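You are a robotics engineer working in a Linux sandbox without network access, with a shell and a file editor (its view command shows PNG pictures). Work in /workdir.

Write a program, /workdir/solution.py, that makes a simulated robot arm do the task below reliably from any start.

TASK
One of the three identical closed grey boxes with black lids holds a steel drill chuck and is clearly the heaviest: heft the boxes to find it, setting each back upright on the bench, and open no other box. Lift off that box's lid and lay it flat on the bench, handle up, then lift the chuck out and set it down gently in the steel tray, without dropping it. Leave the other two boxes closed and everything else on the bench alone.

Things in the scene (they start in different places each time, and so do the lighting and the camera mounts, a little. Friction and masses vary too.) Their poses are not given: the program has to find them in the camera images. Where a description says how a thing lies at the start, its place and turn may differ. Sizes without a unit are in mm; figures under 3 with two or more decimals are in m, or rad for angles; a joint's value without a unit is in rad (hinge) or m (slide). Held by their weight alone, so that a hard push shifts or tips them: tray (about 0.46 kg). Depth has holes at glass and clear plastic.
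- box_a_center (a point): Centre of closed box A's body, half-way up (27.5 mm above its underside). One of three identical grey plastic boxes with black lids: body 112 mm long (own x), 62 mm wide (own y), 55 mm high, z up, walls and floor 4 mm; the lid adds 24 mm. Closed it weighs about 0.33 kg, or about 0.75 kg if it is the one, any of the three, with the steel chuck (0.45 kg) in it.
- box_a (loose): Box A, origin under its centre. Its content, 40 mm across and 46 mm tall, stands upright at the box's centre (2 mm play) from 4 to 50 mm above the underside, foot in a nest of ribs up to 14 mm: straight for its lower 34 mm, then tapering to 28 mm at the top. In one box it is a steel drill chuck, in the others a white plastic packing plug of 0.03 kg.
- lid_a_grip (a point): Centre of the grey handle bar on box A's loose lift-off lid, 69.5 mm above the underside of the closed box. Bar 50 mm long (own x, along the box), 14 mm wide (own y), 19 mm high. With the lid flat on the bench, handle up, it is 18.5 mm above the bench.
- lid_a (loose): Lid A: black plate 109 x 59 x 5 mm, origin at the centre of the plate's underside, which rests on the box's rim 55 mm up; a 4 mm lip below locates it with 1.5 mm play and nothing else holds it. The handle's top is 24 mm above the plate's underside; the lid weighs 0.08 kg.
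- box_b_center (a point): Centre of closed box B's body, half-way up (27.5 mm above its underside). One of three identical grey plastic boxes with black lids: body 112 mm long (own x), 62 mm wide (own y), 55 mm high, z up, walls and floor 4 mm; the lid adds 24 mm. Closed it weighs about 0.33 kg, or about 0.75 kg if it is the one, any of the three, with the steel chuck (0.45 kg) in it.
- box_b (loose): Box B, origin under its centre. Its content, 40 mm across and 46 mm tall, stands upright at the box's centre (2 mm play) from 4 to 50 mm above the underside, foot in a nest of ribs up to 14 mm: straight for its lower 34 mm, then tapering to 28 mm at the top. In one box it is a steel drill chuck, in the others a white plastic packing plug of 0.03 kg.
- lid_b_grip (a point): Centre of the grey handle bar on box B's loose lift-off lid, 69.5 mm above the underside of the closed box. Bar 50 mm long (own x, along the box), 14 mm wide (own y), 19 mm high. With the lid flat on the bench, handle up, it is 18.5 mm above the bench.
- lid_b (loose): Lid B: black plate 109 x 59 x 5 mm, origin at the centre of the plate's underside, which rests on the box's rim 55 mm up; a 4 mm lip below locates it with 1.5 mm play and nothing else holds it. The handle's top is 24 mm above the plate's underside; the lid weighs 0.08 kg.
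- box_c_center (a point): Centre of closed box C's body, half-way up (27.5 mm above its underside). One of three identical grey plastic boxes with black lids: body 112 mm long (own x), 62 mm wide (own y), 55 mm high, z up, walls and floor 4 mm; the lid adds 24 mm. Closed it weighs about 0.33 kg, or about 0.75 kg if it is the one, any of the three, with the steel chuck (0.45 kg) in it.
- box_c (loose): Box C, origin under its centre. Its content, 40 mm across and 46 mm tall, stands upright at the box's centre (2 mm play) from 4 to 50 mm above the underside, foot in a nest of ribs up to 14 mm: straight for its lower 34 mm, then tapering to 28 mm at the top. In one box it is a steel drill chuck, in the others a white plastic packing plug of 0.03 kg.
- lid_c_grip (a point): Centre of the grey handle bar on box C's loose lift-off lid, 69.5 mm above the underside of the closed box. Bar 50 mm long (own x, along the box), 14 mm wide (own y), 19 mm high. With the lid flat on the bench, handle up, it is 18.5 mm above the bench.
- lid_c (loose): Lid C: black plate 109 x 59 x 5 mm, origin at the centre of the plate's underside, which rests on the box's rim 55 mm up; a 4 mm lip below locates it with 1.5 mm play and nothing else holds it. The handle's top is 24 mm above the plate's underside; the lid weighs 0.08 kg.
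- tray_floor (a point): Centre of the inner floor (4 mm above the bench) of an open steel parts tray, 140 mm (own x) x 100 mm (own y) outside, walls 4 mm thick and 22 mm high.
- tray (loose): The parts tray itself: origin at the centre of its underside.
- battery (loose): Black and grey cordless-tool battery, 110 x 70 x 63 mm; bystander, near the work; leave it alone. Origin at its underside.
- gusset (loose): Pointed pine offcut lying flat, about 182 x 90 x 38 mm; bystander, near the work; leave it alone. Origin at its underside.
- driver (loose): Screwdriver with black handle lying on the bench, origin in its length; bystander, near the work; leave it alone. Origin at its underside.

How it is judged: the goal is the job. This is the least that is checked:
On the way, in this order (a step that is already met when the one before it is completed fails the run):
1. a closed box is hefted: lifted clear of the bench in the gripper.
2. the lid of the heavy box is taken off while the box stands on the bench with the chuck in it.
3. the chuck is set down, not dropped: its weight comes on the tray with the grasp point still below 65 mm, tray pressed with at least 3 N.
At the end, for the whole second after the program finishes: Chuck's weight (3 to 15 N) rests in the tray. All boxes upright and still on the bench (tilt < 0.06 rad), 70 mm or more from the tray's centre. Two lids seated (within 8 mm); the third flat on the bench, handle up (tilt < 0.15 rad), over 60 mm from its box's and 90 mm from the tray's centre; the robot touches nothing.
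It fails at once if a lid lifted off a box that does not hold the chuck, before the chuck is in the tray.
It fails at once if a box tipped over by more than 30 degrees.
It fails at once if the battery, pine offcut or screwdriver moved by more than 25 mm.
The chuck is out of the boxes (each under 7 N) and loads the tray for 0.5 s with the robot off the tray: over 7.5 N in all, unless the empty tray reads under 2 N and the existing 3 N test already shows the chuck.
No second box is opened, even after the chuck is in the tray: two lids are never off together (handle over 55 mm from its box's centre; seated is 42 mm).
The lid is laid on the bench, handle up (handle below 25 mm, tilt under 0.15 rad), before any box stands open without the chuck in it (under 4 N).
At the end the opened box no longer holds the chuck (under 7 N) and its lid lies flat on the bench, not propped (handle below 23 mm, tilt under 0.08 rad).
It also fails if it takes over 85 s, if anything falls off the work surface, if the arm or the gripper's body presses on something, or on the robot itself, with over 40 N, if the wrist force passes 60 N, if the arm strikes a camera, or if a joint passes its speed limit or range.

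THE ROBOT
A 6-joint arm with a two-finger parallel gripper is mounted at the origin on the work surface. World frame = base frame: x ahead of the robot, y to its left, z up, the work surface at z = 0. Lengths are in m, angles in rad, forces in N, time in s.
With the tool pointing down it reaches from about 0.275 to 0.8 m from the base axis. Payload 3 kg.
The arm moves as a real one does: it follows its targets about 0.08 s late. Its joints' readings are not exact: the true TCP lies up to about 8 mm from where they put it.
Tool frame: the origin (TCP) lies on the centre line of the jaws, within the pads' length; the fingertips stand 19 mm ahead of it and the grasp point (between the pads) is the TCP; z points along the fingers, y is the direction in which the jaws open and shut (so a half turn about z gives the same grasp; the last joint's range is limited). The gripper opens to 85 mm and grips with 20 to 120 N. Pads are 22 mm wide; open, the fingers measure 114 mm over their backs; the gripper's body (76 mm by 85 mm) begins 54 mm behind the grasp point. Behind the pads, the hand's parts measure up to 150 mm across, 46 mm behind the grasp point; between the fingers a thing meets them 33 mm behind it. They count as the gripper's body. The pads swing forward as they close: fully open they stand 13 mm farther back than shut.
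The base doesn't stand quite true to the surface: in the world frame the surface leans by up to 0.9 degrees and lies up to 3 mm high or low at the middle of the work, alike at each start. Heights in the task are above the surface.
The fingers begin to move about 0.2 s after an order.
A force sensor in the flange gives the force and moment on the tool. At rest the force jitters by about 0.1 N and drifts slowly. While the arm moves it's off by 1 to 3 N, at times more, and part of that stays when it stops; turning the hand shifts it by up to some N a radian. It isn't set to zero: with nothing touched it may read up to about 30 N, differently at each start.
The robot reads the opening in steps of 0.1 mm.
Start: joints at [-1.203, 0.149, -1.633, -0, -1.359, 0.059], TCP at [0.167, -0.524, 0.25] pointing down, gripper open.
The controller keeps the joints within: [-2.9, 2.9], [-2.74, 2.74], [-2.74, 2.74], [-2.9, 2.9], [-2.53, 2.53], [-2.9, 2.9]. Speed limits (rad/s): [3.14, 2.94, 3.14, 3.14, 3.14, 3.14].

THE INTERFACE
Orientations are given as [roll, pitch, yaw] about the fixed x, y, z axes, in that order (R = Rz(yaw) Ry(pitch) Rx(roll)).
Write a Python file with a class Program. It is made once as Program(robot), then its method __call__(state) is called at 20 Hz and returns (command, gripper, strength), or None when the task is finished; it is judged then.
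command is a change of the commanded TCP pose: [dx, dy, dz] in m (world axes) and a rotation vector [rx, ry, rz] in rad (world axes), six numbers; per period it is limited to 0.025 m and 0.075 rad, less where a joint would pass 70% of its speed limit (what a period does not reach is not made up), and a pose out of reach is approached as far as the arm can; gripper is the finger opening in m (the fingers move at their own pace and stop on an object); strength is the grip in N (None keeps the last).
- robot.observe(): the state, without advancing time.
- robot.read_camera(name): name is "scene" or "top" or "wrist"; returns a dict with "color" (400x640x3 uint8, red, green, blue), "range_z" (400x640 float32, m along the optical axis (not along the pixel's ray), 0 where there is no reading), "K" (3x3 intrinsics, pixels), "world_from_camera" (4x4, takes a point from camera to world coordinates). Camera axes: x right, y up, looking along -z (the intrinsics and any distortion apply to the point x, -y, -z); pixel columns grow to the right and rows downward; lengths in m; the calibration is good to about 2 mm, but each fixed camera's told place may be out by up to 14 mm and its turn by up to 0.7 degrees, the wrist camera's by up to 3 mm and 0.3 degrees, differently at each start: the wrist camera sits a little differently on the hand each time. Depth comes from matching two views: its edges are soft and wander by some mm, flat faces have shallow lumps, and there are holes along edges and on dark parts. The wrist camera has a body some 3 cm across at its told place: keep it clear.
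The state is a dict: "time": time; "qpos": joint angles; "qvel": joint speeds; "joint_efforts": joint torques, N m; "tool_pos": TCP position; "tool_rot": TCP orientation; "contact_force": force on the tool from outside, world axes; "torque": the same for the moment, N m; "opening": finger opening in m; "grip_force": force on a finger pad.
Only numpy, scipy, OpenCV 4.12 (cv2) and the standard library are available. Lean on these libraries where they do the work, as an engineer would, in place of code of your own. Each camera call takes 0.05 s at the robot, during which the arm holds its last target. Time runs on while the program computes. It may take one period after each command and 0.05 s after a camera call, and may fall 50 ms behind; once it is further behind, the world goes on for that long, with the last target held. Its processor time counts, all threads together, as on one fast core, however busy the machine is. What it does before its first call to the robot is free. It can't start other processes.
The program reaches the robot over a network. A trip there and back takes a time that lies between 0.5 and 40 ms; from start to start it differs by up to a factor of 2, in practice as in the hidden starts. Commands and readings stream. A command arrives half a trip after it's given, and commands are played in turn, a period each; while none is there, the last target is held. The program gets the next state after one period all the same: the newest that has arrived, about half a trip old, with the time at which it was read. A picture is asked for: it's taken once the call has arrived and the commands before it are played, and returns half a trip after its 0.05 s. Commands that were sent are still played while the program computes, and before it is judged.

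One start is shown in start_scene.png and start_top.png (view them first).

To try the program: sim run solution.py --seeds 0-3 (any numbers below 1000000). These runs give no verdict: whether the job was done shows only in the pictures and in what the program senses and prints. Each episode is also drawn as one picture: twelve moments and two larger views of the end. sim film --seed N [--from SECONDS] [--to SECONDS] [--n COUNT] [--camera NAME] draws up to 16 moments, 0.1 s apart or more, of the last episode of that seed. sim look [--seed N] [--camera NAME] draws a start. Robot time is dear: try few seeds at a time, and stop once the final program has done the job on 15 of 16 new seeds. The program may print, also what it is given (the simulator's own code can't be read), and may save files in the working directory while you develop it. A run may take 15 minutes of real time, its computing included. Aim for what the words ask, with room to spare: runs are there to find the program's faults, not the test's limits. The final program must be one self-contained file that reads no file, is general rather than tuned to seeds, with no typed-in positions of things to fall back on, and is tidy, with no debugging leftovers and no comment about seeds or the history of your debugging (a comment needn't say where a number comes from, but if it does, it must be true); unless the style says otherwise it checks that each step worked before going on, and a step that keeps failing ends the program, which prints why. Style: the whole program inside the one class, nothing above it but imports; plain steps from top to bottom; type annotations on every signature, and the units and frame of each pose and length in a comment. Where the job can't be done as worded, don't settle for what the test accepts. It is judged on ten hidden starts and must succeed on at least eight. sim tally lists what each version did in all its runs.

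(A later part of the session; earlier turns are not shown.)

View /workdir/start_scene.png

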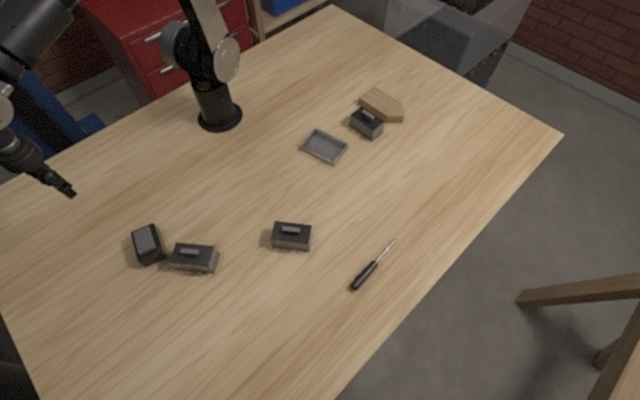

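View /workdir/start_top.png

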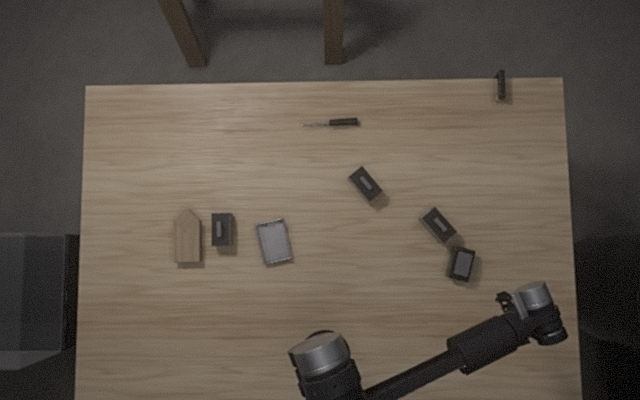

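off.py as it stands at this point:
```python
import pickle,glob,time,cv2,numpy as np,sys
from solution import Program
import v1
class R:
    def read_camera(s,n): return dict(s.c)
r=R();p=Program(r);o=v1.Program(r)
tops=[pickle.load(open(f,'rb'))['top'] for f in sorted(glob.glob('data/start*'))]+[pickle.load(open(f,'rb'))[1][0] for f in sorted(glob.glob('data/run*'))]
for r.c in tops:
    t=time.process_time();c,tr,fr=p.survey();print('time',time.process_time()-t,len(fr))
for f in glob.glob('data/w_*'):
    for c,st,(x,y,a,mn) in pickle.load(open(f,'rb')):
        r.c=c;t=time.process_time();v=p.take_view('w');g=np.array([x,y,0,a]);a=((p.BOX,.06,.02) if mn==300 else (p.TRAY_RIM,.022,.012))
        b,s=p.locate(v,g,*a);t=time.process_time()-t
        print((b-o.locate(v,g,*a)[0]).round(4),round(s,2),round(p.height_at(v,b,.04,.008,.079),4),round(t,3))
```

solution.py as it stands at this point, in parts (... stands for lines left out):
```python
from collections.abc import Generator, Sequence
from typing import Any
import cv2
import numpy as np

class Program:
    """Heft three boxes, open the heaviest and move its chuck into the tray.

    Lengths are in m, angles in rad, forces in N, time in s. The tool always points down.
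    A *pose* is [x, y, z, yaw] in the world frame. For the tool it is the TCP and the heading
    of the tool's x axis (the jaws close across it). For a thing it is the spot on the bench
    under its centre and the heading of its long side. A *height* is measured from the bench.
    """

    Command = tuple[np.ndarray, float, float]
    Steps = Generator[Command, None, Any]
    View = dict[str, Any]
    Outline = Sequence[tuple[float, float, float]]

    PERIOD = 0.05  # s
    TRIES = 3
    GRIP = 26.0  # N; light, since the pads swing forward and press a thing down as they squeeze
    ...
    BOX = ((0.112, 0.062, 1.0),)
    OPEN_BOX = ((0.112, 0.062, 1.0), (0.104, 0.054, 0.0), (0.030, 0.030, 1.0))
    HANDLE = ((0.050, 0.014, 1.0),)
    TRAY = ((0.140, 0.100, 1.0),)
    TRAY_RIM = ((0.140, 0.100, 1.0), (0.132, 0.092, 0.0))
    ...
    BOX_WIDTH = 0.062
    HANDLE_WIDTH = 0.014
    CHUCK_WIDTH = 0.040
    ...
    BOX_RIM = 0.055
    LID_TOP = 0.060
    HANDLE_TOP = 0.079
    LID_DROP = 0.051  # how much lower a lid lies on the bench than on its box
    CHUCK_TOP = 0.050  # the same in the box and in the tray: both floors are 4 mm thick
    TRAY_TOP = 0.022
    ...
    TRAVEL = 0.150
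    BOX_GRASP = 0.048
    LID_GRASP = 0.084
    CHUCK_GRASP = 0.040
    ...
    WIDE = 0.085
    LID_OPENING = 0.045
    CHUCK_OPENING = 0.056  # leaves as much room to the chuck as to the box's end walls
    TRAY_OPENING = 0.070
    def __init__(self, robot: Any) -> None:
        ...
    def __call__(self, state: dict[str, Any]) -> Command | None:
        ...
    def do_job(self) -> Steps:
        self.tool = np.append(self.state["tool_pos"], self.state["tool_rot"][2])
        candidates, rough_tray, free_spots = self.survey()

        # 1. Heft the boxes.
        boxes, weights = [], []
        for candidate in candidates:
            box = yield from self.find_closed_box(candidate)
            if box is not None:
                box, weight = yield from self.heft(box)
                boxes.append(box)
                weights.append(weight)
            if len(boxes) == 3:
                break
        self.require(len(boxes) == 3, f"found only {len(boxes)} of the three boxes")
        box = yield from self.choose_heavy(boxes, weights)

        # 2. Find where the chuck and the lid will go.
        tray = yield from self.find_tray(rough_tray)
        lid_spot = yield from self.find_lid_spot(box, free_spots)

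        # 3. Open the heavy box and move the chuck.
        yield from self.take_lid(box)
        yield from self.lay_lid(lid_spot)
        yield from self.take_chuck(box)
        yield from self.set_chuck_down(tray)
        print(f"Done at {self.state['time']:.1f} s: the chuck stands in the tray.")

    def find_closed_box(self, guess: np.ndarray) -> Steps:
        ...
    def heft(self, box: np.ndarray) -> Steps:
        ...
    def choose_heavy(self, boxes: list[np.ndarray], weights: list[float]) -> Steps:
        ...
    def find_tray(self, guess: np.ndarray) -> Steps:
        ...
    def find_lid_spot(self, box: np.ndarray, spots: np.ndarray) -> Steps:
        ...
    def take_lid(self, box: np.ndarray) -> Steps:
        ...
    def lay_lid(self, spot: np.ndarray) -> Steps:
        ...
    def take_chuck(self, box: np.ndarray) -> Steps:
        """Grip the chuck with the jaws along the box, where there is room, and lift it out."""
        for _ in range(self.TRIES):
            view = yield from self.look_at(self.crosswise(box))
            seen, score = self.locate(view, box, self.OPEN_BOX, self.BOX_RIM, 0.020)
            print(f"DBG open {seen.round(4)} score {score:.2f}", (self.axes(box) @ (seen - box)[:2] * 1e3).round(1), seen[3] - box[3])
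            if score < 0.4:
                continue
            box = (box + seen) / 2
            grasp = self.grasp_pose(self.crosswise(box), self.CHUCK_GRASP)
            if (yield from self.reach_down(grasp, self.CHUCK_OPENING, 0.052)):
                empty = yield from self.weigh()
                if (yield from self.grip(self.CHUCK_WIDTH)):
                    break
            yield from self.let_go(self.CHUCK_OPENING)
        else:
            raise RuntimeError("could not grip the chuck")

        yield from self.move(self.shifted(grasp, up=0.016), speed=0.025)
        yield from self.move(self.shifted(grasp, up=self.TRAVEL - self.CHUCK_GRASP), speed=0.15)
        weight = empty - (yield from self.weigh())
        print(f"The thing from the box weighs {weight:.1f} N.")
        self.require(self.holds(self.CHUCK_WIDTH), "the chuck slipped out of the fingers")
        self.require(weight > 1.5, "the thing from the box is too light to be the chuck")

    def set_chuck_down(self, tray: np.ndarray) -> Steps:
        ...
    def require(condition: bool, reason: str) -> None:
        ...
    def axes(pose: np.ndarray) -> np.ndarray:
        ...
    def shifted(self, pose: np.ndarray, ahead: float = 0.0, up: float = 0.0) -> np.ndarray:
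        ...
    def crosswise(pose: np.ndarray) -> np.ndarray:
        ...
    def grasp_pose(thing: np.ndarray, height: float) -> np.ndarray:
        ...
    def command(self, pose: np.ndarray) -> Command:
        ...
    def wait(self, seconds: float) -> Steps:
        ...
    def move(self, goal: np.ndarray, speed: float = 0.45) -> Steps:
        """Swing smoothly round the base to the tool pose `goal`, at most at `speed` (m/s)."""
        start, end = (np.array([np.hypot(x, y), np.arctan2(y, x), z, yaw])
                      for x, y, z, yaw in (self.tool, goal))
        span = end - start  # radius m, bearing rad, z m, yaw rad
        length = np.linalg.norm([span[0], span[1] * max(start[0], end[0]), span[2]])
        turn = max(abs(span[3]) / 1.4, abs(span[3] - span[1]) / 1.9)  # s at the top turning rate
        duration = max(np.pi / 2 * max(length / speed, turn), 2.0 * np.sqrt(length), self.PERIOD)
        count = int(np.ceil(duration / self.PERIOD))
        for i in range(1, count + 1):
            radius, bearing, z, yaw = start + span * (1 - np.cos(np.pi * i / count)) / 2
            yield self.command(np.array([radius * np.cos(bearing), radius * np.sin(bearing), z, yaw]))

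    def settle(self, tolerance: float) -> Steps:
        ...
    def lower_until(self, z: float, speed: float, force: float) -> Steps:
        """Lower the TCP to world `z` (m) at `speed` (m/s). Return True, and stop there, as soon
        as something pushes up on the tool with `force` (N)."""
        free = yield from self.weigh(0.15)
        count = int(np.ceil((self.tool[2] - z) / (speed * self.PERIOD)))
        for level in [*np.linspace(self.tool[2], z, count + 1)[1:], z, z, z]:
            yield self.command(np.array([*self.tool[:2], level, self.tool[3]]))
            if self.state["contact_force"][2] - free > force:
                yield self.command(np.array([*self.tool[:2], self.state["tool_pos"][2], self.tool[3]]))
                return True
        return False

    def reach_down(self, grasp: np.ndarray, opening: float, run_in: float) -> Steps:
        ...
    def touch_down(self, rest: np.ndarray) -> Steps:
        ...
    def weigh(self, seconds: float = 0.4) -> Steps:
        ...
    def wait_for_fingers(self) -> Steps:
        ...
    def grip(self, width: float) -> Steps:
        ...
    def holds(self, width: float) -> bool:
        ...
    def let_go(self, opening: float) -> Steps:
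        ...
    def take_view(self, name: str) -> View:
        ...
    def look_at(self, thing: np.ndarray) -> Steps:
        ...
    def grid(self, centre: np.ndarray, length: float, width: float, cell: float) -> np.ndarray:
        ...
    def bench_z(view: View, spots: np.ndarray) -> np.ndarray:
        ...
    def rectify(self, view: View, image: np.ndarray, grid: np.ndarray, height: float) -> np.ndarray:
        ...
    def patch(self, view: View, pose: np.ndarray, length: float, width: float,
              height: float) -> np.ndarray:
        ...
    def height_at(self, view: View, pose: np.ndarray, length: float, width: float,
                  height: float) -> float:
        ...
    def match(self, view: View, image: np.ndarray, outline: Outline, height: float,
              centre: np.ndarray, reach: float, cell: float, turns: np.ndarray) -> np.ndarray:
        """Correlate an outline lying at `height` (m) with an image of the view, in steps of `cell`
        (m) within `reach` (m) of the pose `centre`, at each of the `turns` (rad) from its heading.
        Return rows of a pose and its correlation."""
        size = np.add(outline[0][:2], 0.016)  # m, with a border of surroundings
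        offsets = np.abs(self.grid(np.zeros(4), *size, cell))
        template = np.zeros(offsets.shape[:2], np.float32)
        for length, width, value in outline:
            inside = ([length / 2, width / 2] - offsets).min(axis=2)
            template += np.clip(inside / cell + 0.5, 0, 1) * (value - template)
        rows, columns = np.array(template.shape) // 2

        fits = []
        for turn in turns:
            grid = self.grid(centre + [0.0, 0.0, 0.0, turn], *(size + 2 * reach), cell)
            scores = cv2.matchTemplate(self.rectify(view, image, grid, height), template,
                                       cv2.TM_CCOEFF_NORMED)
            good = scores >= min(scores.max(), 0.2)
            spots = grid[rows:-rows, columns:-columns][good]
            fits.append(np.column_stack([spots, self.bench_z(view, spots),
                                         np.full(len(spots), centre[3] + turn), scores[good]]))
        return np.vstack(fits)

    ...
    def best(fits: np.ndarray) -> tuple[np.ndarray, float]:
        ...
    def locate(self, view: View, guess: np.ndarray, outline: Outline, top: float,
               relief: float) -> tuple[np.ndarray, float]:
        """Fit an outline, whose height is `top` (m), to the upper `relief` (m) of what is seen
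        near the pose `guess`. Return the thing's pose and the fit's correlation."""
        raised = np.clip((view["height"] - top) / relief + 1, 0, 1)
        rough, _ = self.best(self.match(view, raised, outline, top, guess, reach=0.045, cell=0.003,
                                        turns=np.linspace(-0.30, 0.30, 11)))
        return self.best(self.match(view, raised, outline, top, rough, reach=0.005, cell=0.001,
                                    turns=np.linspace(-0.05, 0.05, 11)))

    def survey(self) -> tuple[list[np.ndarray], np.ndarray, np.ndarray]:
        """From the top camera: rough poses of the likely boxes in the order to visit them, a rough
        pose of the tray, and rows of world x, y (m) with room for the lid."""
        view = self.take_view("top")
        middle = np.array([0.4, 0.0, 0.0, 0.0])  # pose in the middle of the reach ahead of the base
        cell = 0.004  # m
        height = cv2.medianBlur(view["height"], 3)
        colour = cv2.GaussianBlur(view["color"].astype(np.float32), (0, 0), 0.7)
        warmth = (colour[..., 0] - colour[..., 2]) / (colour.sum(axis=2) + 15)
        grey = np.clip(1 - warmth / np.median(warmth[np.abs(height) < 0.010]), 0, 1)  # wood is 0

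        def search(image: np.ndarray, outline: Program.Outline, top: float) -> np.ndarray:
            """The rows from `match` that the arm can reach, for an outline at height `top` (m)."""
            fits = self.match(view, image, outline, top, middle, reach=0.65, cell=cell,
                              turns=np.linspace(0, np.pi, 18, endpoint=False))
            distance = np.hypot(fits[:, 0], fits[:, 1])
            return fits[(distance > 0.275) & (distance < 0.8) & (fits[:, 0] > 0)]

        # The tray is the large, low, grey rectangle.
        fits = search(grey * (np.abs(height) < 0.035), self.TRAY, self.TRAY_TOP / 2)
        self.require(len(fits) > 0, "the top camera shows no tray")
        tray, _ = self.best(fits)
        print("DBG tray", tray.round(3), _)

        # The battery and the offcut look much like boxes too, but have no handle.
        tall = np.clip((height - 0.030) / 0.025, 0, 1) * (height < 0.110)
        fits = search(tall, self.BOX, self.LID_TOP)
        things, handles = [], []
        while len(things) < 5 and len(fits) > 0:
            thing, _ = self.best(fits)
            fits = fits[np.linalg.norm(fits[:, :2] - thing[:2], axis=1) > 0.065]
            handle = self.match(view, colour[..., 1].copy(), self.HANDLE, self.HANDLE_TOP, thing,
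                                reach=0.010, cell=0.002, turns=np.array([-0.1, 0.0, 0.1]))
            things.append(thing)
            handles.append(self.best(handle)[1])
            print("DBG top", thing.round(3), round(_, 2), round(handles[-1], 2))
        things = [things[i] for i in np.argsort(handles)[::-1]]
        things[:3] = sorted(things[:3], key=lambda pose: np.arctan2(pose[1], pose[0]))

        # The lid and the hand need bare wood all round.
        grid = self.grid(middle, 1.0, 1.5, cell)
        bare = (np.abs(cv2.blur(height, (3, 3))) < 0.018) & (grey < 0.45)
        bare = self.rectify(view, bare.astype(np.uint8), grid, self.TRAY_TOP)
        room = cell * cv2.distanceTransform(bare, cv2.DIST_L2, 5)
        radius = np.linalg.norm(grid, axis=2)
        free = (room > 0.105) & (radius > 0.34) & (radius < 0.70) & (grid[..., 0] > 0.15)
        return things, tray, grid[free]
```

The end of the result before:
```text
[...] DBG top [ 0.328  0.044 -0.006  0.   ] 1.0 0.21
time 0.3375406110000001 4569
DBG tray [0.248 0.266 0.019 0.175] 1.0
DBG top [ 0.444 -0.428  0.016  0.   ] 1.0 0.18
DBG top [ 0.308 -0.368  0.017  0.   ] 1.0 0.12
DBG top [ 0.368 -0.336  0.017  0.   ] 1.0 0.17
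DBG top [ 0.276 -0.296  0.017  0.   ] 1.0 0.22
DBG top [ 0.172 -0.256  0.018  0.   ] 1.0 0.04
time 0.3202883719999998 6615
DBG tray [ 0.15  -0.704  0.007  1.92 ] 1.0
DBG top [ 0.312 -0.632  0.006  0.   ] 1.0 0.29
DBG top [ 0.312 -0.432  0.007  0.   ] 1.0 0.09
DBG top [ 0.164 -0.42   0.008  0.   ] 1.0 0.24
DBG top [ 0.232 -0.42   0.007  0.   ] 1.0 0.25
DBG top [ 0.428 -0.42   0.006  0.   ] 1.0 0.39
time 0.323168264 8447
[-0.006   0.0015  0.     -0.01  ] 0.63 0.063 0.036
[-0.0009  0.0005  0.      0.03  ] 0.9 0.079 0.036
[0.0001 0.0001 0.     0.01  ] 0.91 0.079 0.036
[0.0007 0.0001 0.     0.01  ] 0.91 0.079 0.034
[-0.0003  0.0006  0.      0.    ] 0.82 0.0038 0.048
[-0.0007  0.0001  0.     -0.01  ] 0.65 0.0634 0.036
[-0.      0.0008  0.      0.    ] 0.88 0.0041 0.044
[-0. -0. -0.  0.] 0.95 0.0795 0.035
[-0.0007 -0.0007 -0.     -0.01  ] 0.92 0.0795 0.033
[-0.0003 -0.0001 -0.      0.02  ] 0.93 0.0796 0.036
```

```bash
cd /workdir; python3 - <<'E'
s=open('solution.py').read()
a='''            scores = cv2.matchTemplate(self.rectify(view, image, grid, height), template,
                                       cv2.TM_CCOEFF_NORMED)
'''
assert a in s
s=s.replace(a,'''            picture = self.rectify(view, image, grid, height)
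            picture[::2, ::2] += 0.1  # a faint pattern, as correlation is undefined on flat areas
            scores = cv2.matchTemplate(picture, template, cv2.TM_CCOEFF_NORMED)
''').replace("np.linspace(-0.05, 0.05, 11)","np.linspace(-0.07, 0.07, 15)")
open('solution.py','w').write(s)
E
python3 off.py
```

```text
DBG tray [ 0.54  -0.404  0.005  0.   ] 0.8725480437278748
DBG top [0.332 0.307 0.009 1.047] 0.89 0.9
DBG top [0.513 0.229 0.007 0.873] 0.88 0.9
DBG top [ 0.566 -0.176  0.005  2.094] 0.85 0.88
DBG top [ 0.404 -0.514  0.006  0.349] 0.78 0.44
DBG top [0.396 0.423 0.008 2.793] 0.55 0.2
time 0.36471996 8447
DBG tray [ 0.4   -0.118 -0.016  2.967] 0.9011251330375671
DBG top [ 0.54  -0.294 -0.019  2.793] 0.93 0.9
DBG top [ 0.485  0.129 -0.013  0.349] 0.9 0.9
DBG top [ 0.539  0.256 -0.011  2.967] 0.85 0.88
DBG top [ 0.359  0.503 -0.006  2.967] 0.81 0.46
DBG top [ 0.332 -0.468 -0.02   0.   ] 0.59 0.4
time 0.3284093520000001 5738
DBG tray [ 0.426  0.084 -0.     2.793] 0.8664165139198303
DBG top [5.380e-01 2.280e-01 1.000e-03 2.967e+00] 0.91 0.84
DBG top [0.456 0.384 0.003 0.   ] 0.89 0.75
DBG top [ 0.556 -0.148 -0.004  0.   ] 0.89 0.89
DBG top [ 0.372 -0.461 -0.006  0.349] 0.82 0.46
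DBG top [0.359 0.484 0.004 0.175] 0.67 0.23
time 0.326359018 6027
DBG tray [ 0.492 -0.171  0.008  0.349] 0.8474200367927551
DBG top [0.374 0.221 0.013 0.524] 0.97 0.88
DBG top [0.511 0.123 0.012 2.967] 0.9 0.88
DBG top [ 0.624 -0.028  0.009  0.524] 0.86 0.9
DBG top [ 0.402 -0.471  0.003  0.175] 0.79 0.45
DBG top [0.384 0.486 0.017 2.967] 0.67 0.42
time 0.3532770089999999 5768
DBG tray [0.576 0.284 0.001 0.   ] 0.8635645508766174
DBG top [ 0.589 -0.151 -0.008  2.967] 0.88 0.89
DBG top [ 0.572 -0.307 -0.011  0.175] 0.88 0.9
DBG top [ 0.636  0.003 -0.005  2.967] 0.81 0.91
DBG top [ 0.317 -0.404 -0.011  2.967] 0.78 0.47
DBG top [0.375 0.509 0.007 2.618] 0.57 0.26
time 0.36140021499999975 7248
DBG tray [ 0.436 -0.298  0.004  0.349] 0.8848438858985901
DBG top [0.389 0.26  0.006 0.873] 0.91 0.9
DBG top [0.668 0.007 0.005 0.524] 0.9 0.9
DBG top [0.559 0.124 0.005 0.524] 0.82 0.9
DBG top [ 0.417 -0.432  0.003  2.793] 0.8 0.48
DBG top [0.339 0.446 0.007 2.618] 0.61 0.66
time 0.3406853139999999 6087
DBG tray [0.4   0.34  0.008 0.   ] 0.8815005421638489
DBG top [ 6.470e-01 -7.000e-03  1.000e-03  2.967e+00] 0.9 0.89
DBG top [ 4.35e-01 -1.53e-01  1.00e-03  1.92e+00] 0.89 0.9
DBG top [ 0.529 -0.352 -0.003  2.618] 0.86 0.84
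DBG top [ 0.358 -0.447 -0.003  2.967] 0.8 0.48
DBG top [0.338 0.493 0.011 1.047] 0.56 0.28
time 0.38389487499999975 6805
DBG tray [ 0.429  0.228 -0.005  0.175] 0.8924892544746399
DBG top [ 0.424 -0.342 -0.011  2.618] 0.93 0.87
DBG top [ 0.524 -0.011 -0.009  2.793] 0.85 0.88
DBG top [ 0.473 -0.163 -0.01   2.967] 0.79 0.88
DBG top [ 0.295  0.451 -0.001  0.349] 0.78 0.44
DBG top [ 0.412 -0.476 -0.013  0.   ] 0.63 0.23
time 0.3258034489999999 4569
DBG tray [ 0.46  -0.22   0.016  0.   ] 0.8481251001358032
DBG top [0.624 0.044 0.016 0.   ] 0.93 0.9
DBG top [0.576 0.202 0.016 0.175] 0.87 0.89
DBG top [ 0.637 -0.148  0.015  0.349] 0.85 0.89
DBG top [ 0.323 -0.464  0.017  0.175] 0.73 0.41
DBG top [0.34  0.46  0.018 0.   ] 0.62 0.16
time 0.3432026509999999 6615
DBG tray [ 0.54  -0.404  0.005  0.   ] 0.8725480437278748
DBG top [0.332 0.307 0.009 1.047] 0.89 0.9
DBG top [0.513 0.229 0.007 0.873] 0.88 0.9
DBG top [ 0.566 -0.176  0.005  2.094] 0.85 0.88
DBG top [ 0.404 -0.514  0.006  0.349] 0.78 0.44
DBG top [0.396 0.423 0.008 2.793] 0.55 0.2
time 0.33195788000000004 8447
[-0.0059  0.0016  0.     -0.01  ] 0.62 0.063 0.04
[-0.0009  0.0005  0.      0.01  ] 0.89 0.079 0.039
[0.0001 0.     0.     0.01  ] 0.91 0.079 0.037
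[0.0007 0.0001 0.     0.01  ] 0.9 0.079 0.036
[-0.  0.  0.  0.] 0.81 0.0038 0.05
[-0.0007  0.0001  0.     -0.01  ] 0.64 0.0634 0.038
[-0.      0.0008  0.      0.    ] 0.87 0.0041 0.05
[-0. -0. -0.  0.] 0.95 0.0795 0.037
[-0.0007 -0.0007 -0.     -0.01  ] 0.92 0.0795 0.038
[-0.0003 -0.0001 -0.      0.02  ] 0.93 0.0796 0.037
```

```bash
cd /workdir; python3 - <<'E'
s=open('solution.py').read()
def rep(a,b,n=1):
    global s
    assert s.count(a)==n,(a,s.count(a))
    s=s.replace(a,b)
s=''.join(l for l in s.splitlines(True) if '"DBG' not in l)
rep("things, handles = [], []","things, likeness = [], []")
rep("thing, _ = self.best(fits)","thing, score = self.best(fits)")
rep("handles.append(self.best(handle)[1])","likeness.append(score + self.best(handle)[1])")
rep("np.argsort(handles)","np.argsort(likeness)")
rep("""an outline at height `top` (m).\"\"\"
            fits = self.match(view, image, outline, top, middle, reach=0.65, cell=cell,
                              turns=np.linspace(0, np.pi, 18, endpoint=False))
""","""an outline at height `top` (m).\"\"\"
            fits = self.match(view, image, outline, top, middle, reach=0.65, cell=cell,
                              turns=np.linspace(0, np.pi, 18, endpoint=False))
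            fits[:, 2] = 0.0  # the nominal bench is nearer the truth than this camera's
""")
rep("""        lid_spot = yield from self.find_lid_spot(box, free_spots)
""","""        top_camera_error = (rough_tray - tray)[:2]  # world x, y, m
        lid_spot = yield from self.find_lid_spot(box, free_spots - top_camera_error)
""")
rep("""            if score < 0.4:
                continue
            box = (box + seen) / 2
""","""            if score < 0.4:
                continue
            box = (box + seen) / 2  # two measurements, made with the hand a quarter turn apart
""")
rep("""            yield self.command(np.array([radius * np.cos(bearing), radius * np.sin(bearing), z, yaw]))""","""            x, y = radius * np.cos(bearing), radius * np.sin(bearing)
            yield self.command(np.array([x, y, z, yaw]))""")
rep("""            yield self.command(np.array([*self.tool[:2], level, self.tool[3]]))
""","""            yield self.command(self.shifted(self.tool, up=level - self.tool[2]))
""")
rep("""                yield self.command(np.array([*self.tool[:2], self.state["tool_pos"][2], self.tool[3]]))
""","""                overshoot = self.state["tool_pos"][2] - self.tool[2]
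                yield self.command(self.shifted(self.tool, up=overshoot))
""")
rep("""        for level in [*np.linspace(self.tool[2], z, count + 1)[1:], z, z, z]:""","""        levels = np.linspace(self.tool[2], z, count + 1)[1:]
        for level in [*levels, z, z, z]:  # keep feeling while the arm catches up""")
rep("""*height* is measured from the bench.
""","""*height* is measured from the bench.
    Each step is a generator that yields one command per period and raises RuntimeError if it
    cannot be done.
""")
open('solution.py','w').write(s)
E
sed -n 1,330p solution.py; awk 'length>105' solution.py; sim run solution.py --seeds 100-103
```

```text
from collections.abc import Generator, Sequence
from typing import Any

import cv2
import numpy as np


class Program:
    """Heft three boxes, open the heaviest and move its chuck into the tray.

    Lengths are in m, angles in rad, forces in N, time in s. The tool always points down.
    A *pose* is [x, y, z, yaw] in the world frame. For the tool it is the TCP and the heading
    of the tool's x axis (the jaws close across it). For a thing it is the spot on the bench
    under its centre and the heading of its long side. A *height* is measured from the bench.
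    Each step is a generator that yields one command per period and raises RuntimeError if it
    cannot be done.
    """

    Command = tuple[np.ndarray, float, float]
    Steps = Generator[Command, None, Any]
    View = dict[str, Any]
    Outline = Sequence[tuple[float, float, float]]

    PERIOD = 0.05  # s
    TRIES = 3
    GRIP = 26.0  # N; light, since the pads swing forward and press a thing down as they squeeze

    # Things seen from above: nested rectangles (length m, width m, value), outermost first.
    BOX = ((0.112, 0.062, 1.0),)
    OPEN_BOX = ((0.112, 0.062, 1.0), (0.104, 0.054, 0.0), (0.030, 0.030, 1.0))
    HANDLE = ((0.050, 0.014, 1.0),)
    TRAY = ((0.140, 0.100, 1.0),)
    TRAY_RIM = ((0.140, 0.100, 1.0), (0.132, 0.092, 0.0))

    # Widths between the pads (m).
    BOX_WIDTH = 0.062
    HANDLE_WIDTH = 0.014
    CHUCK_WIDTH = 0.040

    # Heights of things (m).
    BOX_RIM = 0.055
    LID_TOP = 0.060
    HANDLE_TOP = 0.079
    LID_DROP = 0.051  # how much lower a lid lies on the bench than on its box
    CHUCK_TOP = 0.050  # the same in the box and in the tray: both floors are 4 mm thick
    TRAY_TOP = 0.022

    # Heights of the TCP (m).
    TRAVEL = 0.150
    BOX_GRASP = 0.048
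    LID_GRASP = 0.084
    CHUCK_GRASP = 0.040

    # Finger openings (m).
    WIDE = 0.085
    LID_OPENING = 0.045
    CHUCK_OPENING = 0.056  # leaves as much room to the chuck as to the box's end walls
    TRAY_OPENING = 0.070

    def __init__(self, robot: Any) -> None:
        self.robot = robot
        self.state: dict[str, Any] = {}
        self.tool = np.zeros(4)  # commanded tool pose
        self.opening = self.WIDE  # commanded finger opening, m
        self.steps = self.do_job()

    def __call__(self, state: dict[str, Any]) -> Command | None:
        self.state = state
        try:
            return next(self.steps, None)
        except RuntimeError as reason:
            print(f"Stopped at {state['time']:.1f} s: {reason}")
            return None

    # ------------------------------------------------------------------ the job

    def do_job(self) -> Steps:
        self.tool = np.append(self.state["tool_pos"], self.state["tool_rot"][2])
        candidates, rough_tray, free_spots = self.survey()

        # 1. Heft the boxes.
        boxes, weights = [], []
        for candidate in candidates:
            box = yield from self.find_closed_box(candidate)
            if box is not None:
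                box, weight = yield from self.heft(box)
                boxes.append(box)
                weights.append(weight)
            if len(boxes) == 3:
                break
        self.require(len(boxes) == 3, f"found only {len(boxes)} of the three boxes")
        box = yield from self.choose_heavy(boxes, weights)

        # 2. Find where the chuck and the lid will go.
        tray = yield from self.find_tray(rough_tray)
        top_camera_error = (rough_tray - tray)[:2]  # world x, y, m
        lid_spot = yield from self.find_lid_spot(box, free_spots - top_camera_error)

        # 3. Open the heavy box and move the chuck.
        yield from self.take_lid(box)
        yield from self.lay_lid(lid_spot)
        yield from self.take_chuck(box)
        yield from self.set_chuck_down(tray)
        print(f"Done at {self.state['time']:.1f} s: the chuck stands in the tray.")

    def find_closed_box(self, guess: np.ndarray) -> Steps:
        """Return the pose of the closed, upright box near the pose `guess`, or None."""
        for _ in range(2):
            view = yield from self.look_at(guess)
            guess, score = self.locate(view, guess, self.BOX, self.LID_TOP, 0.020)
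            handle = self.height_at(view, guess, 0.040, 0.008, self.HANDLE_TOP)
            if score > 0.7 and abs(handle - self.HANDLE_TOP) < 0.006:
                return guess
        return None

    def heft(self, box: np.ndarray) -> Steps:
        """Lift the box, weigh it and set it back. Return its new pose and its weight (N)."""
        for _ in range(self.TRIES):
            grasp = self.grasp_pose(box, self.BOX_GRASP)
            if (yield from self.reach_down(grasp, self.WIDE, 0.040)):
                empty = yield from self.weigh()
                if (yield from self.grip(self.BOX_WIDTH)):
                    break
            yield from self.let_go(self.WIDE)
            box = yield from self.find_closed_box(box)
            self.require(box is not None, "lost a box while reaching for it")
        else:
            raise RuntimeError("could not grip a box")

        # Come to rest moving down, as for the empty reading, so the sensor's error is alike.
        yield from self.move(self.shifted(grasp, up=0.040), speed=0.10)
        yield from self.move(self.shifted(grasp, up=0.030), speed=0.04)
        weight = empty - (yield from self.weigh())
        self.require(self.holds(self.BOX_WIDTH), "a box slipped out of the fingers")
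        yield from self.touch_down(grasp)
        yield from self.let_go(self.WIDE)

        seen = yield from self.find_closed_box(box)
        self.require(seen is not None, "a box is not upright and closed after hefting")
        print(f"Box at x {seen[0]:.3f}, y {seen[1]:.3f} m weighs {weight:.1f} N.")
        # The jaws have centred the box, so across it they know its place better than the camera.
        along = self.axes(grasp)[0] @ (seen - grasp)[:2]
        return self.shifted(np.array([*grasp[:2], seen[2], grasp[3]]), ahead=along), weight

    def choose_heavy(self, boxes: list[np.ndarray], weights: list[float]) -> Steps:
        """Return the pose of the clearly heaviest box, hefting again if two are close."""
        second, first = np.argsort(weights)[-2:]
        if weights[first] - weights[second] < 2.0:
            for i in (first, second):
                yield from self.move(self.grasp_pose(boxes[i], self.TRAVEL))
                boxes[i], weight = yield from self.heft(boxes[i])
                weights[i] = (weights[i] + weight) / 2
            second, first = np.argsort(weights)[-2:]
        self.require(weights[first] - weights[second] > 1.5, "no box is clearly the heaviest")
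        return boxes[first]

    def find_tray(self, guess: np.ndarray) -> Steps:
        """Return the pose of the tray, which is near the pose `guess`."""
        for _ in range(self.TRIES):
            view = yield from self.look_at(guess)
            guess, score = self.locate(view, guess, self.TRAY_RIM, self.TRAY_TOP, 0.012)
            if score > 0.5:
                return guess
        raise RuntimeError("could not find the tray's rim")

    def find_lid_spot(self, box: np.ndarray, spots: np.ndarray) -> Steps:
        """Return a pose for the lid on bare bench near its box; `spots` are rows of world x, y."""
        for _ in range(self.TRIES):
            self.require(len(spots) > 0, "there is no room for the lid")
            nearest = spots[np.argmin(np.linalg.norm(spots - box[:2], axis=1))]
            spot = np.append(nearest, box[2:])
            view = yield from self.look_at(spot)
            spot[2] = self.bench_z(view, nearest)
            heights = self.patch(view, spot, 0.140, 0.100, 0.0)
            if np.mean(np.abs(heights) > 0.004) < 0.005:
                return spot
            spots = spots[np.linalg.norm(spots - nearest, axis=1) > 0.040]
        raise RuntimeError("found no bare spot for the lid")

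    def take_lid(self, box: np.ndarray) -> Steps:
        """Grip the lid by its handle and lift it straight off the box."""
        for _ in range(self.TRIES):
            grasp = self.grasp_pose(box, self.LID_GRASP)
            yield from self.move(self.grasp_pose(box, self.TRAVEL))
            if (yield from self.reach_down(grasp, self.LID_OPENING, 0.025)):
                if (yield from self.grip(self.HANDLE_WIDTH)):
                    yield from self.move(self.shifted(grasp, up=0.010), speed=0.015)
                    yield from self.move(self.grasp_pose(box, self.TRAVEL), speed=0.2)
                    self.require(self.holds(self.HANDLE_WIDTH), "the lid slipped out of the fingers")
                    return
            yield from self.let_go(self.LID_OPENING)
            box = yield from self.find_closed_box(box)
            self.require(box is not None, "lost the heavy box while reaching for its lid")
        raise RuntimeError("could not grip the lid's handle")

    def lay_lid(self, spot: np.ndarray) -> Steps:
        """Lay the held lid on the bench at the pose `spot` and see that it lies flat."""
        yield from self.move(self.grasp_pose(spot, self.TRAVEL))
        yield from self.touch_down(self.grasp_pose(spot, self.LID_GRASP - self.LID_DROP))
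        yield from self.let_go(self.LID_OPENING)
        view = yield from self.look_at(spot)
        top = self.HANDLE_TOP - self.LID_DROP
        lid, _ = self.locate(view, spot, self.HANDLE, top, 0.012)
        handle = self.height_at(view, lid, 0.040, 0.008, top)
        self.require(abs(handle - top) < 0.004, "the lid does not lie flat, handle up")

    def take_chuck(self, box: np.ndarray) -> Steps:
        """Grip the chuck with the jaws along the box, where there is room, and lift it out."""
        for _ in range(self.TRIES):
            view = yield from self.look_at(self.crosswise(box))
            seen, score = self.locate(view, box, self.OPEN_BOX, self.BOX_RIM, 0.020)
            if score < 0.4:
                continue
            box = (box + seen) / 2  # two measurements, made with the hand a quarter turn apart
            grasp = self.grasp_pose(self.crosswise(box), self.CHUCK_GRASP)
            if (yield from self.reach_down(grasp, self.CHUCK_OPENING, 0.052)):
                empty = yield from self.weigh()
                if (yield from self.grip(self.CHUCK_WIDTH)):
                    break
            yield from self.let_go(self.CHUCK_OPENING)
        else:
            raise RuntimeError("could not grip the chuck")

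        yield from self.move(self.shifted(grasp, up=0.016), speed=0.025)
        yield from self.move(self.shifted(grasp, up=self.TRAVEL - self.CHUCK_GRASP), speed=0.15)
        weight = empty - (yield from self.weigh())
        print(f"The thing from the box weighs {weight:.1f} N.")
        self.require(self.holds(self.CHUCK_WIDTH), "the chuck slipped out of the fingers")
        self.require(weight > 1.5, "the thing from the box is too light to be the chuck")

    def set_chuck_down(self, tray: np.ndarray) -> Steps:
        """Stand the held chuck in the middle of the tray and see that it is there."""
        grasp = self.grasp_pose(self.crosswise(tray), self.CHUCK_GRASP)
        yield from self.move(self.shifted(grasp, up=self.TRAVEL - self.CHUCK_GRASP))
        yield from self.touch_down(grasp)
        yield from self.let_go(self.TRAY_OPENING)
        view = yield from self.look_at(self.crosswise(tray))
        top = self.height_at(view, tray, 0.024, 0.024, self.CHUCK_TOP)
        self.require(abs(top - self.CHUCK_TOP) < 0.015, "the chuck is not standing in the tray")

    @staticmethod
    def require(condition: bool, reason: str) -> None:
        if not condition:
            raise RuntimeError(reason)

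    # ------------------------------------------------------------------ poses

    @staticmethod
    def axes(pose: np.ndarray) -> np.ndarray:
        """Rows: the world x, y directions along the pose's heading and to the left of it."""
        cos, sin = np.cos(pose[3]), np.sin(pose[3])
        return np.array([[cos, sin], [-sin, cos]])

    def shifted(self, pose: np.ndarray, ahead: float = 0.0, up: float = 0.0) -> np.ndarray:
        """The pose moved `ahead` (m) along its heading and `up` (m)."""
        return pose + [*(ahead * self.axes(pose)[0]), up, 0.0]

    @staticmethod
    def crosswise(pose: np.ndarray) -> np.ndarray:
        """The pose turned by a quarter turn."""
        return pose + [0.0, 0.0, 0.0, np.pi / 2]

    @staticmethod
    def grasp_pose(thing: np.ndarray, height: float) -> np.ndarray:
        """Tool pose at `height` (m) over a thing, with the last joint nearest mid-range."""
        bearing = np.arctan2(thing[1], thing[0])
        yaw = bearing + (thing[3] - bearing + np.pi / 2) % np.pi - np.pi / 2
        return np.array([thing[0], thing[1], thing[2] + height, yaw])

    # ------------------------------------------------------------------ arm and fingers

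    def command(self, pose: np.ndarray) -> Command:
        """The command that takes the tool to `pose` in one period."""
        change, self.tool = pose - self.tool, pose
        return np.array([*change[:3], 0.0, 0.0, change[3]]), self.opening, self.GRIP

    def wait(self, seconds: float) -> Steps:
        for _ in range(round(seconds / self.PERIOD)):
            yield self.command(self.tool)

    def move(self, goal: np.ndarray, speed: float = 0.45) -> Steps:
        """Swing smoothly round the base to the tool pose `goal`, at most at `speed` (m/s)."""
        start, end = (np.array([np.hypot(x, y), np.arctan2(y, x), z, yaw])
                      for x, y, z, yaw in (self.tool, goal))
        span = end - start  # radius m, bearing rad, z m, yaw rad
        length = np.linalg.norm([span[0], span[1] * max(start[0], end[0]), span[2]])
        turn = max(abs(span[3]) / 1.4, abs(span[3] - span[1]) / 1.9)  # s at the top turning rate
        duration = max(np.pi / 2 * max(length / speed, turn), 2.0 * np.sqrt(length), self.PERIOD)
        count = int(np.ceil(duration / self.PERIOD))
        for i in range(1, count + 1):
            radius, bearing, z, yaw = start + span * (1 - np.cos(np.pi * i / count)) / 2
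            x, y = radius * np.cos(bearing), radius * np.sin(bearing)
            yield self.command(np.array([x, y, z, yaw]))

    def settle(self, tolerance: float) -> Steps:
        """Wait until the TCP rests within `tolerance` (m) of its target."""
        for _ in range(round(3.0 / self.PERIOD)):
            yield self.command(self.tool)
            error = np.linalg.norm(self.state["tool_pos"] - self.tool[:3])
            if error < tolerance and np.abs(self.state["qvel"]).max() < 0.03:
                return
        raise RuntimeError(f"the arm stays {1000 * error:.0f} mm from its target")

    def lower_until(self, z: float, speed: float, force: float) -> Steps:
        """Lower the TCP to world `z` (m) at `speed` (m/s). Return True, and stop there, as soon
        as something pushes up on the tool with `force` (N)."""
        free = yield from self.weigh(0.15)
        count = int(np.ceil((self.tool[2] - z) / (speed * self.PERIOD)))
        levels = np.linspace(self.tool[2], z, count + 1)[1:]
        for level in [*levels, z, z, z]:  # keep feeling while the arm catches up
            yield self.command(self.shifted(self.tool, up=level - self.tool[2]))
            if self.state["contact_force"][2] - free > force:
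                overshoot = self.state["tool_pos"][2] - self.tool[2]
                yield self.command(self.shifted(self.tool, up=overshoot))
                return True
        return False

    def reach_down(self, grasp: np.ndarray, opening: float, run_in: float) -> Steps:
        """Bring the fingers, at `opening` (m), to the tool pose `grasp`, feeling the way for the
        last `run_in` (m). Return whether they got there without meeting anything."""
        self.opening = opening
        yield from self.move(self.shifted(grasp, up=run_in))
        yield from self.settle(0.002)
        yield from self.wait_for_fingers()
        return not (yield from self.lower_until(grasp[2], speed=0.035, force=8.0))

    def touch_down(self, rest: np.ndarray) -> Steps:
        """Lower the held thing slowly until it meets its support, near the tool pose `rest`."""
        yield from self.move(self.shifted(rest, up=0.005), speed=0.2)
        yield from self.settle(0.002)
seed 100: ran (63.73 s, 0.28 s of it while the program computed)
  peaks (forces smoothed over 0.04 s; joint_speed as a share of its limit): {'wrist_N': 24.5, 'joint_speed': 0.52}
  printed:
    Box at x 0.556, y -0.209 m weighs 3.4 N.
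    Box at x 0.632, y -0.101 m weighs 7.4 N.
    Box at x 0.399, y 0.174 m weighs 3.9 N.
    The thing from the box weighs 5.3 N.
    Done at 62.3 s: the chuck stands in the tray.
seed 101: ran (61.86 s, 0.28 s of it while the program computed)
  peaks (forces smoothed over 0.04 s; joint_speed as a share of its limit): {'wrist_N': 21.46, 'joint_speed': 0.45}
  printed:
    Box at x 0.706, y 0.013 m weighs 8.0 N.
    Box at x 0.607, y 0.141 m weighs 3.4 N.
    Box at x 0.443, y 0.207 m weighs 4.0 N.
    The thing from the box weighs 6.0 N.
    Done at 60.5 s: the chuck stands in the tray.
seed 102: ran (60.08 s, 0.28 s of it while the program computed)
  peaks (forces smoothed over 0.04 s; joint_speed as a share of its limit): {'wrist_N': 26.52, 'joint_speed': 0.49}
  printed:
    Box at x 0.360, y -0.236 m weighs 3.6 N.
    Box at x 0.539, y -0.216 m weighs 8.1 N.
    Box at x 0.642, y 0.122 m weighs 3.6 N.
    The thing from the box weighs 5.7 N.
    Done at 58.7 s: the chuck stands in the tray.
seed 103: ran (63.74 s, 0.26 s of it while the program computed)
  peaks (forces smoothed over 0.04 s; joint_speed as a share of its limit): {'wrist_N': 29.06, 'joint_speed': 0.44}
  printed:
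    Box at x 0.582, y -0.382 m weighs 7.0 N.
    Box at x 0.545, y -0.173 m weighs 3.7 N.
    Box at x 0.473, y 0.008 m weighs 3.4 N.
    The thing from the box weighs 4.8 N.
    Done at 62.3 s: the chuck stands in the tray.
seed 100 drawn, picture: /workdir/pics/film_16_100.png
seed 101 drawn, picture: /workdir/pics/film_16_101.png
seed 102 drawn, picture: /workdir/pics/film_16_102.png
seed 103 drawn, picture: /workdir/pics/film_16_103.png
4 run
```

```bash
cd /workdir; cat > mon.py <<'E'
import cv2,numpy as np,glob,sys,os
ims=[]
for s in sys.argv[1:]:
    f=max(glob.glob(f'pics/film_*_{s}.png'),key=os.path.getmtime);i=cv2.imread(f)[675:]
    t=np.hstack([i[:,100:440],i[60:420,690:1140].repeat(1,0)[:360].copy() if 0 else cv2.resize(i[70:370,700:1120],(630,450))]);cv2.putText(t,s,(5,25),0,.8,(255,255,255),2);ims.append(t)
cv2.imwrite('m.png',np.vstack([np.hstack(ims[i:i+2]) for i in range(0,len(ims),2)]))
E
python3 mon.py 100 101 102 103; sim film --seed 101 --from 48.5 --to 56 --n 12 --camera wrist
```

View /workdir/m.png

```text
picture: /workdir/pics/part_0_101.png
```

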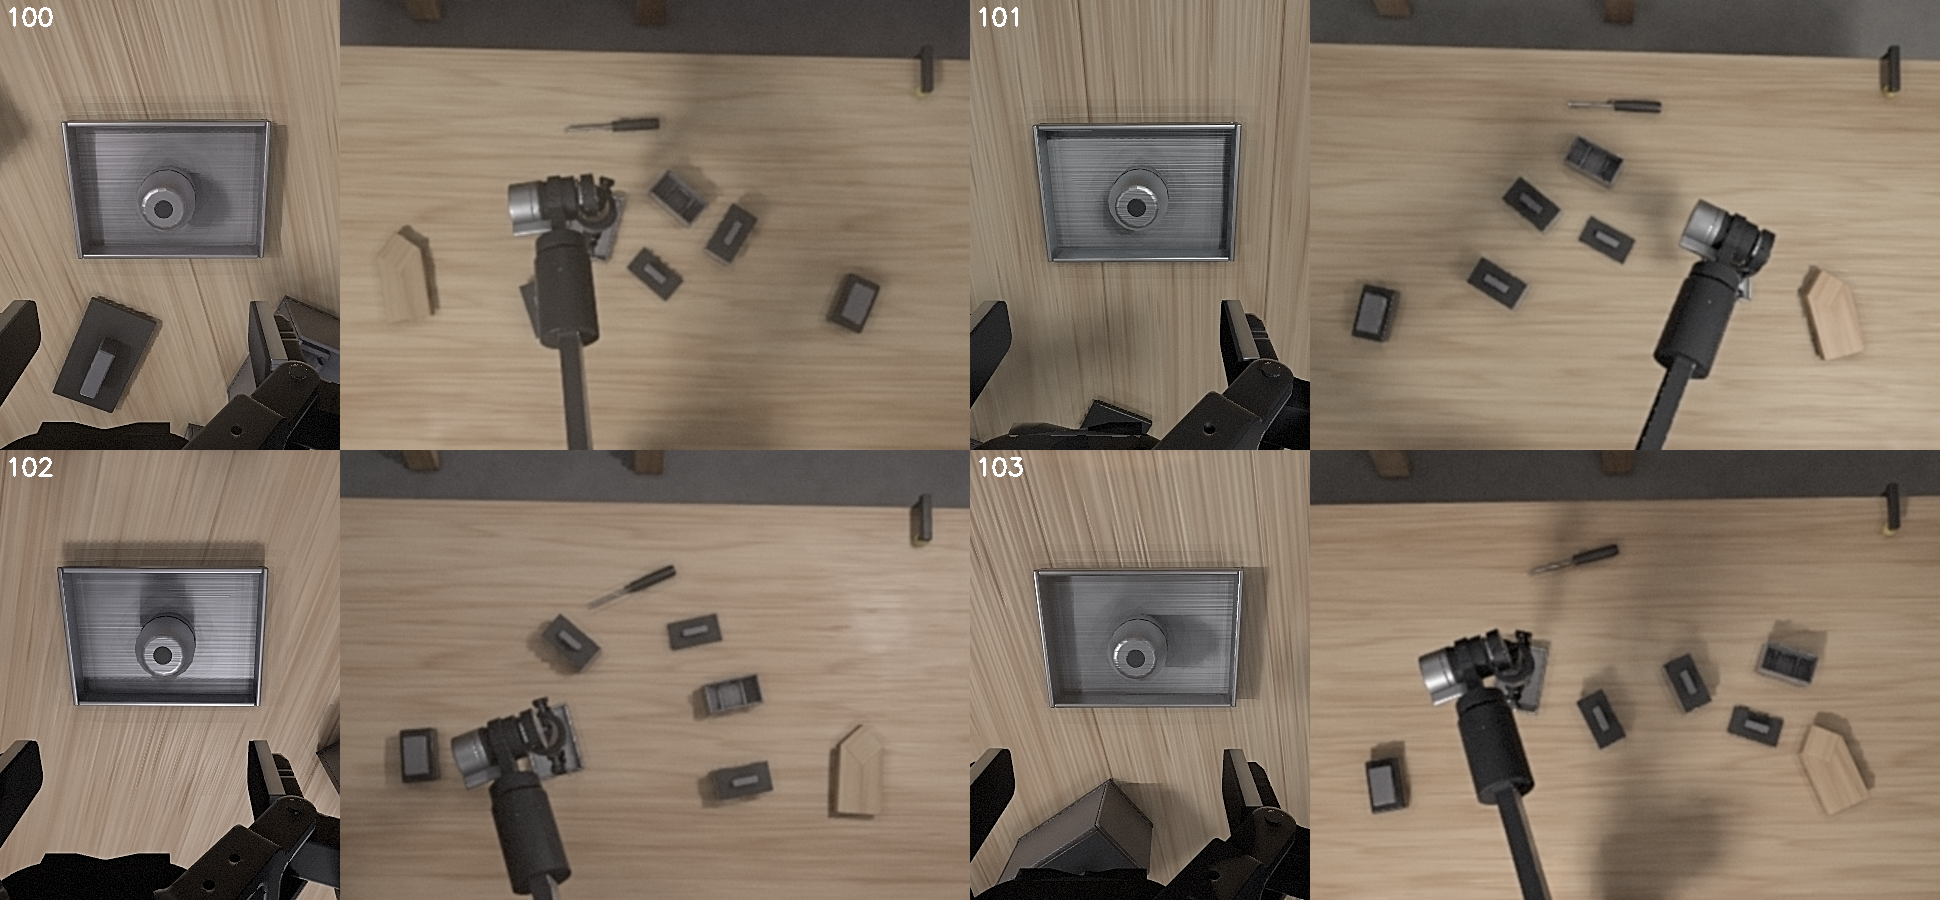

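View /workdir/pics/part_0_101.png

```bash
cd /workdir; sed -n 328,420p solution.py
```

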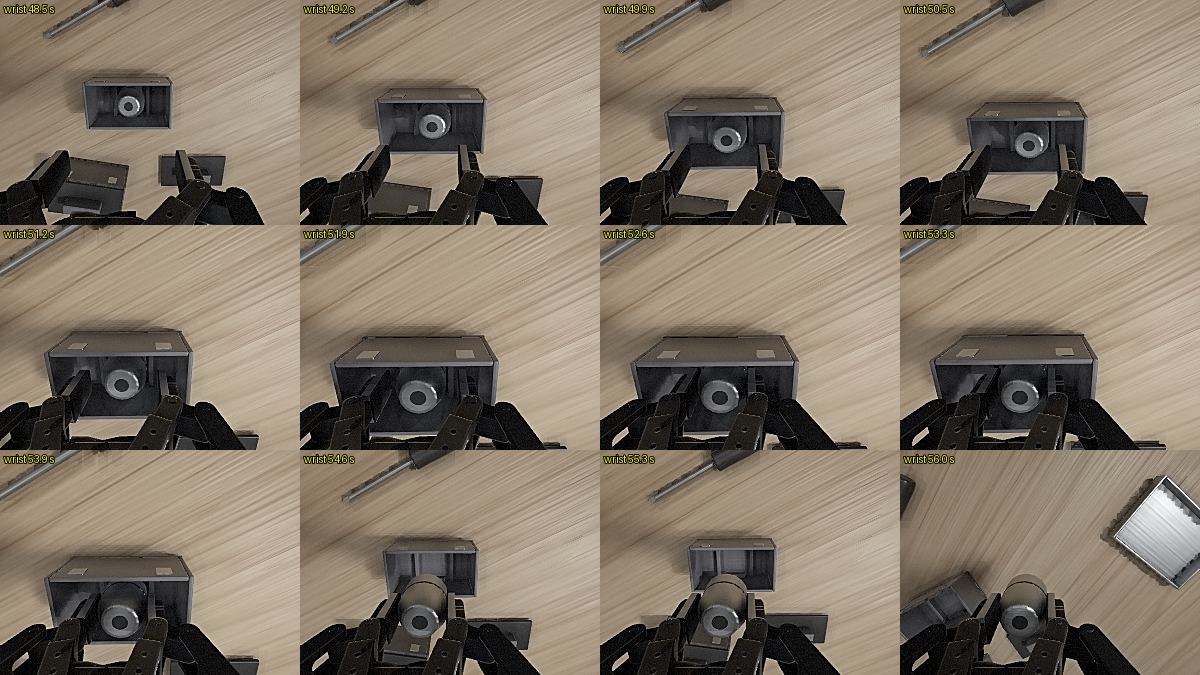

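```text
        """Lower the held thing slowly until it meets its support, near the tool pose `rest`."""
        yield from self.move(self.shifted(rest, up=0.005), speed=0.2)
        yield from self.settle(0.002)
        touched = yield from self.lower_until(rest[2] - 0.010, speed=0.008, force=5.0)
        self.require(touched, "felt no support under the held thing, so did not let go")

    def weigh(self, seconds: float = 0.4) -> Steps:
        """Return the mean upward force on the tool (N, not zeroed) over `seconds`."""
        yield from self.settle(0.003)
        readings = []
        for _ in range(round(seconds / self.PERIOD)):
            yield self.command(self.tool)
            readings.append(self.state["contact_force"][2])
        return float(np.mean(readings))

    def wait_for_fingers(self) -> Steps:
        """Wait until the fingers have reached their opening or have stopped on something."""
        openings = [self.state["opening"]]
        while abs(openings[-1] - self.opening) > 0.002 and len(openings) < 3.0 / self.PERIOD:
            yield self.command(self.tool)
            openings.append(self.state["opening"])
            if len(openings) > 9 and np.ptp(openings[-4:]) < 0.0003:
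                return

    def grip(self, width: float) -> Steps:
        """Close the fingers. Return whether a thing of `width` (m) is held."""
        self.opening = 0.0
        yield from self.wait_for_fingers()
        return self.holds(width)

    def holds(self, width: float) -> bool:
        """Whether the fingers press on a thing of `width` (m)."""
        return abs(self.state["opening"] - width) < 0.005 and self.state["grip_force"] > 5.0

    def let_go(self, opening: float) -> Steps:
        """Open to `opening` (m) and draw the fingers straight up out of the way."""
        self.opening = opening
        yield from self.wait_for_fingers()
        yield from self.move(self.shifted(self.tool, up=0.050), speed=0.12)

    # ------------------------------------------------------------------ cameras

    def take_view(self, name: str) -> View:
        """A camera's picture, with "bench" (world z = bench @ [x, y, 1], m) and the "height" (m)
        of each pixel above it."""
        view = self.robot.read_camera(name)
        depth, lens, pose = view["range_z"], view["K"], view["world_from_camera"]
        rows, columns = np.indices(depth.shape, dtype=np.float32)
        rays = np.dstack([(columns - lens[0, 2]) / lens[0, 0], (lens[1, 2] - rows) / lens[1, 1],
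                          -np.ones_like(depth)])
        points = (rays * depth[..., None]) @ pose[:3, :3].T + pose[:3, 3]

        sample = points[::5, ::5][(depth[::5, ::5] > 0) & (np.abs(points[::5, ::5, 2]) < 0.05)]
        self.require(len(sample) > 500, f"the {name} camera does not see the bench")
        design = np.column_stack([sample[:, :2], np.ones(len(sample))])
        bench = np.array([0.0, 0.0, np.median(sample[:, 2])])
        for tolerance in (0.015, 0.008, 0.004, 0.002):
            near = np.abs(design @ bench - sample[:, 2]) < tolerance
            bench = np.linalg.lstsq(design[near], sample[near, 2], rcond=None)[0]

        # Holes in the depth take the mean height of the readings around them.
        valid = (depth > 0).astype(np.float32)
        height = (points[..., 2] - points[..., :2] @ bench[:2] - bench[2]).astype(np.float32) * valid
        around = cv2.GaussianBlur(height, (0, 0), 3) / (cv2.GaussianBlur(valid, (0, 0), 3) + 1e-9)
        return {**view, "bench": bench, "height": np.where(depth > 0, height, around)}

    def look_at(self, thing: np.ndarray) -> Steps:
        """Hover where the wrist camera sees the pose `thing` clear of the fingers; return its view."""
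        self.opening = self.WIDE
        yield from self.move(self.shifted(self.grasp_pose(thing, self.TRAVEL), ahead=-0.020))
        yield from self.settle(0.005)
        yield from self.wait_for_fingers()
        return self.take_view("wrist")

    def grid(self, centre: np.ndarray, length: float, width: float, cell: float) -> np.ndarray:
        """World x, y (m) of square cells about the pose `centre`; columns run along its heading."""
        along, across = (cell * np.arange(-n, n + 1)
                         for n in (round(length / cell / 2), round(width / cell / 2)))
        return centre[:2] + np.dstack(np.meshgrid(along, across)) @ self.axes(centre)

    @staticmethod
    def bench_z(view: View, spots: np.ndarray) -> np.ndarray:
        """World z (m) of the bench at world x, y (m)."""
        return spots @ view["bench"][:2] + view["bench"][2]

    def rectify(self, view: View, image: np.ndarray, grid: np.ndarray, height: float) -> np.ndarray:
        """Sample an image of the view at a grid of world x, y lying at `height` (m)."""
        lens, pose = view["K"], view["world_from_camera"]
        points = np.dstack([grid, self.bench_z(view, grid) + height])
        x, y, z = np.moveaxis((points - pose[:3, 3]) @ pose[:3, :3], 2, 0)
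        columns, rows = lens[0, 2] - lens[0, 0] * x / z, lens[1, 2] + lens[1, 1] * y / z
        return cv2.remap(image, columns.astype(np.float32), rows.astype(np.float32),
                         cv2.INTER_LINEAR, borderMode=cv2.BORDER_REPLICATE)
```

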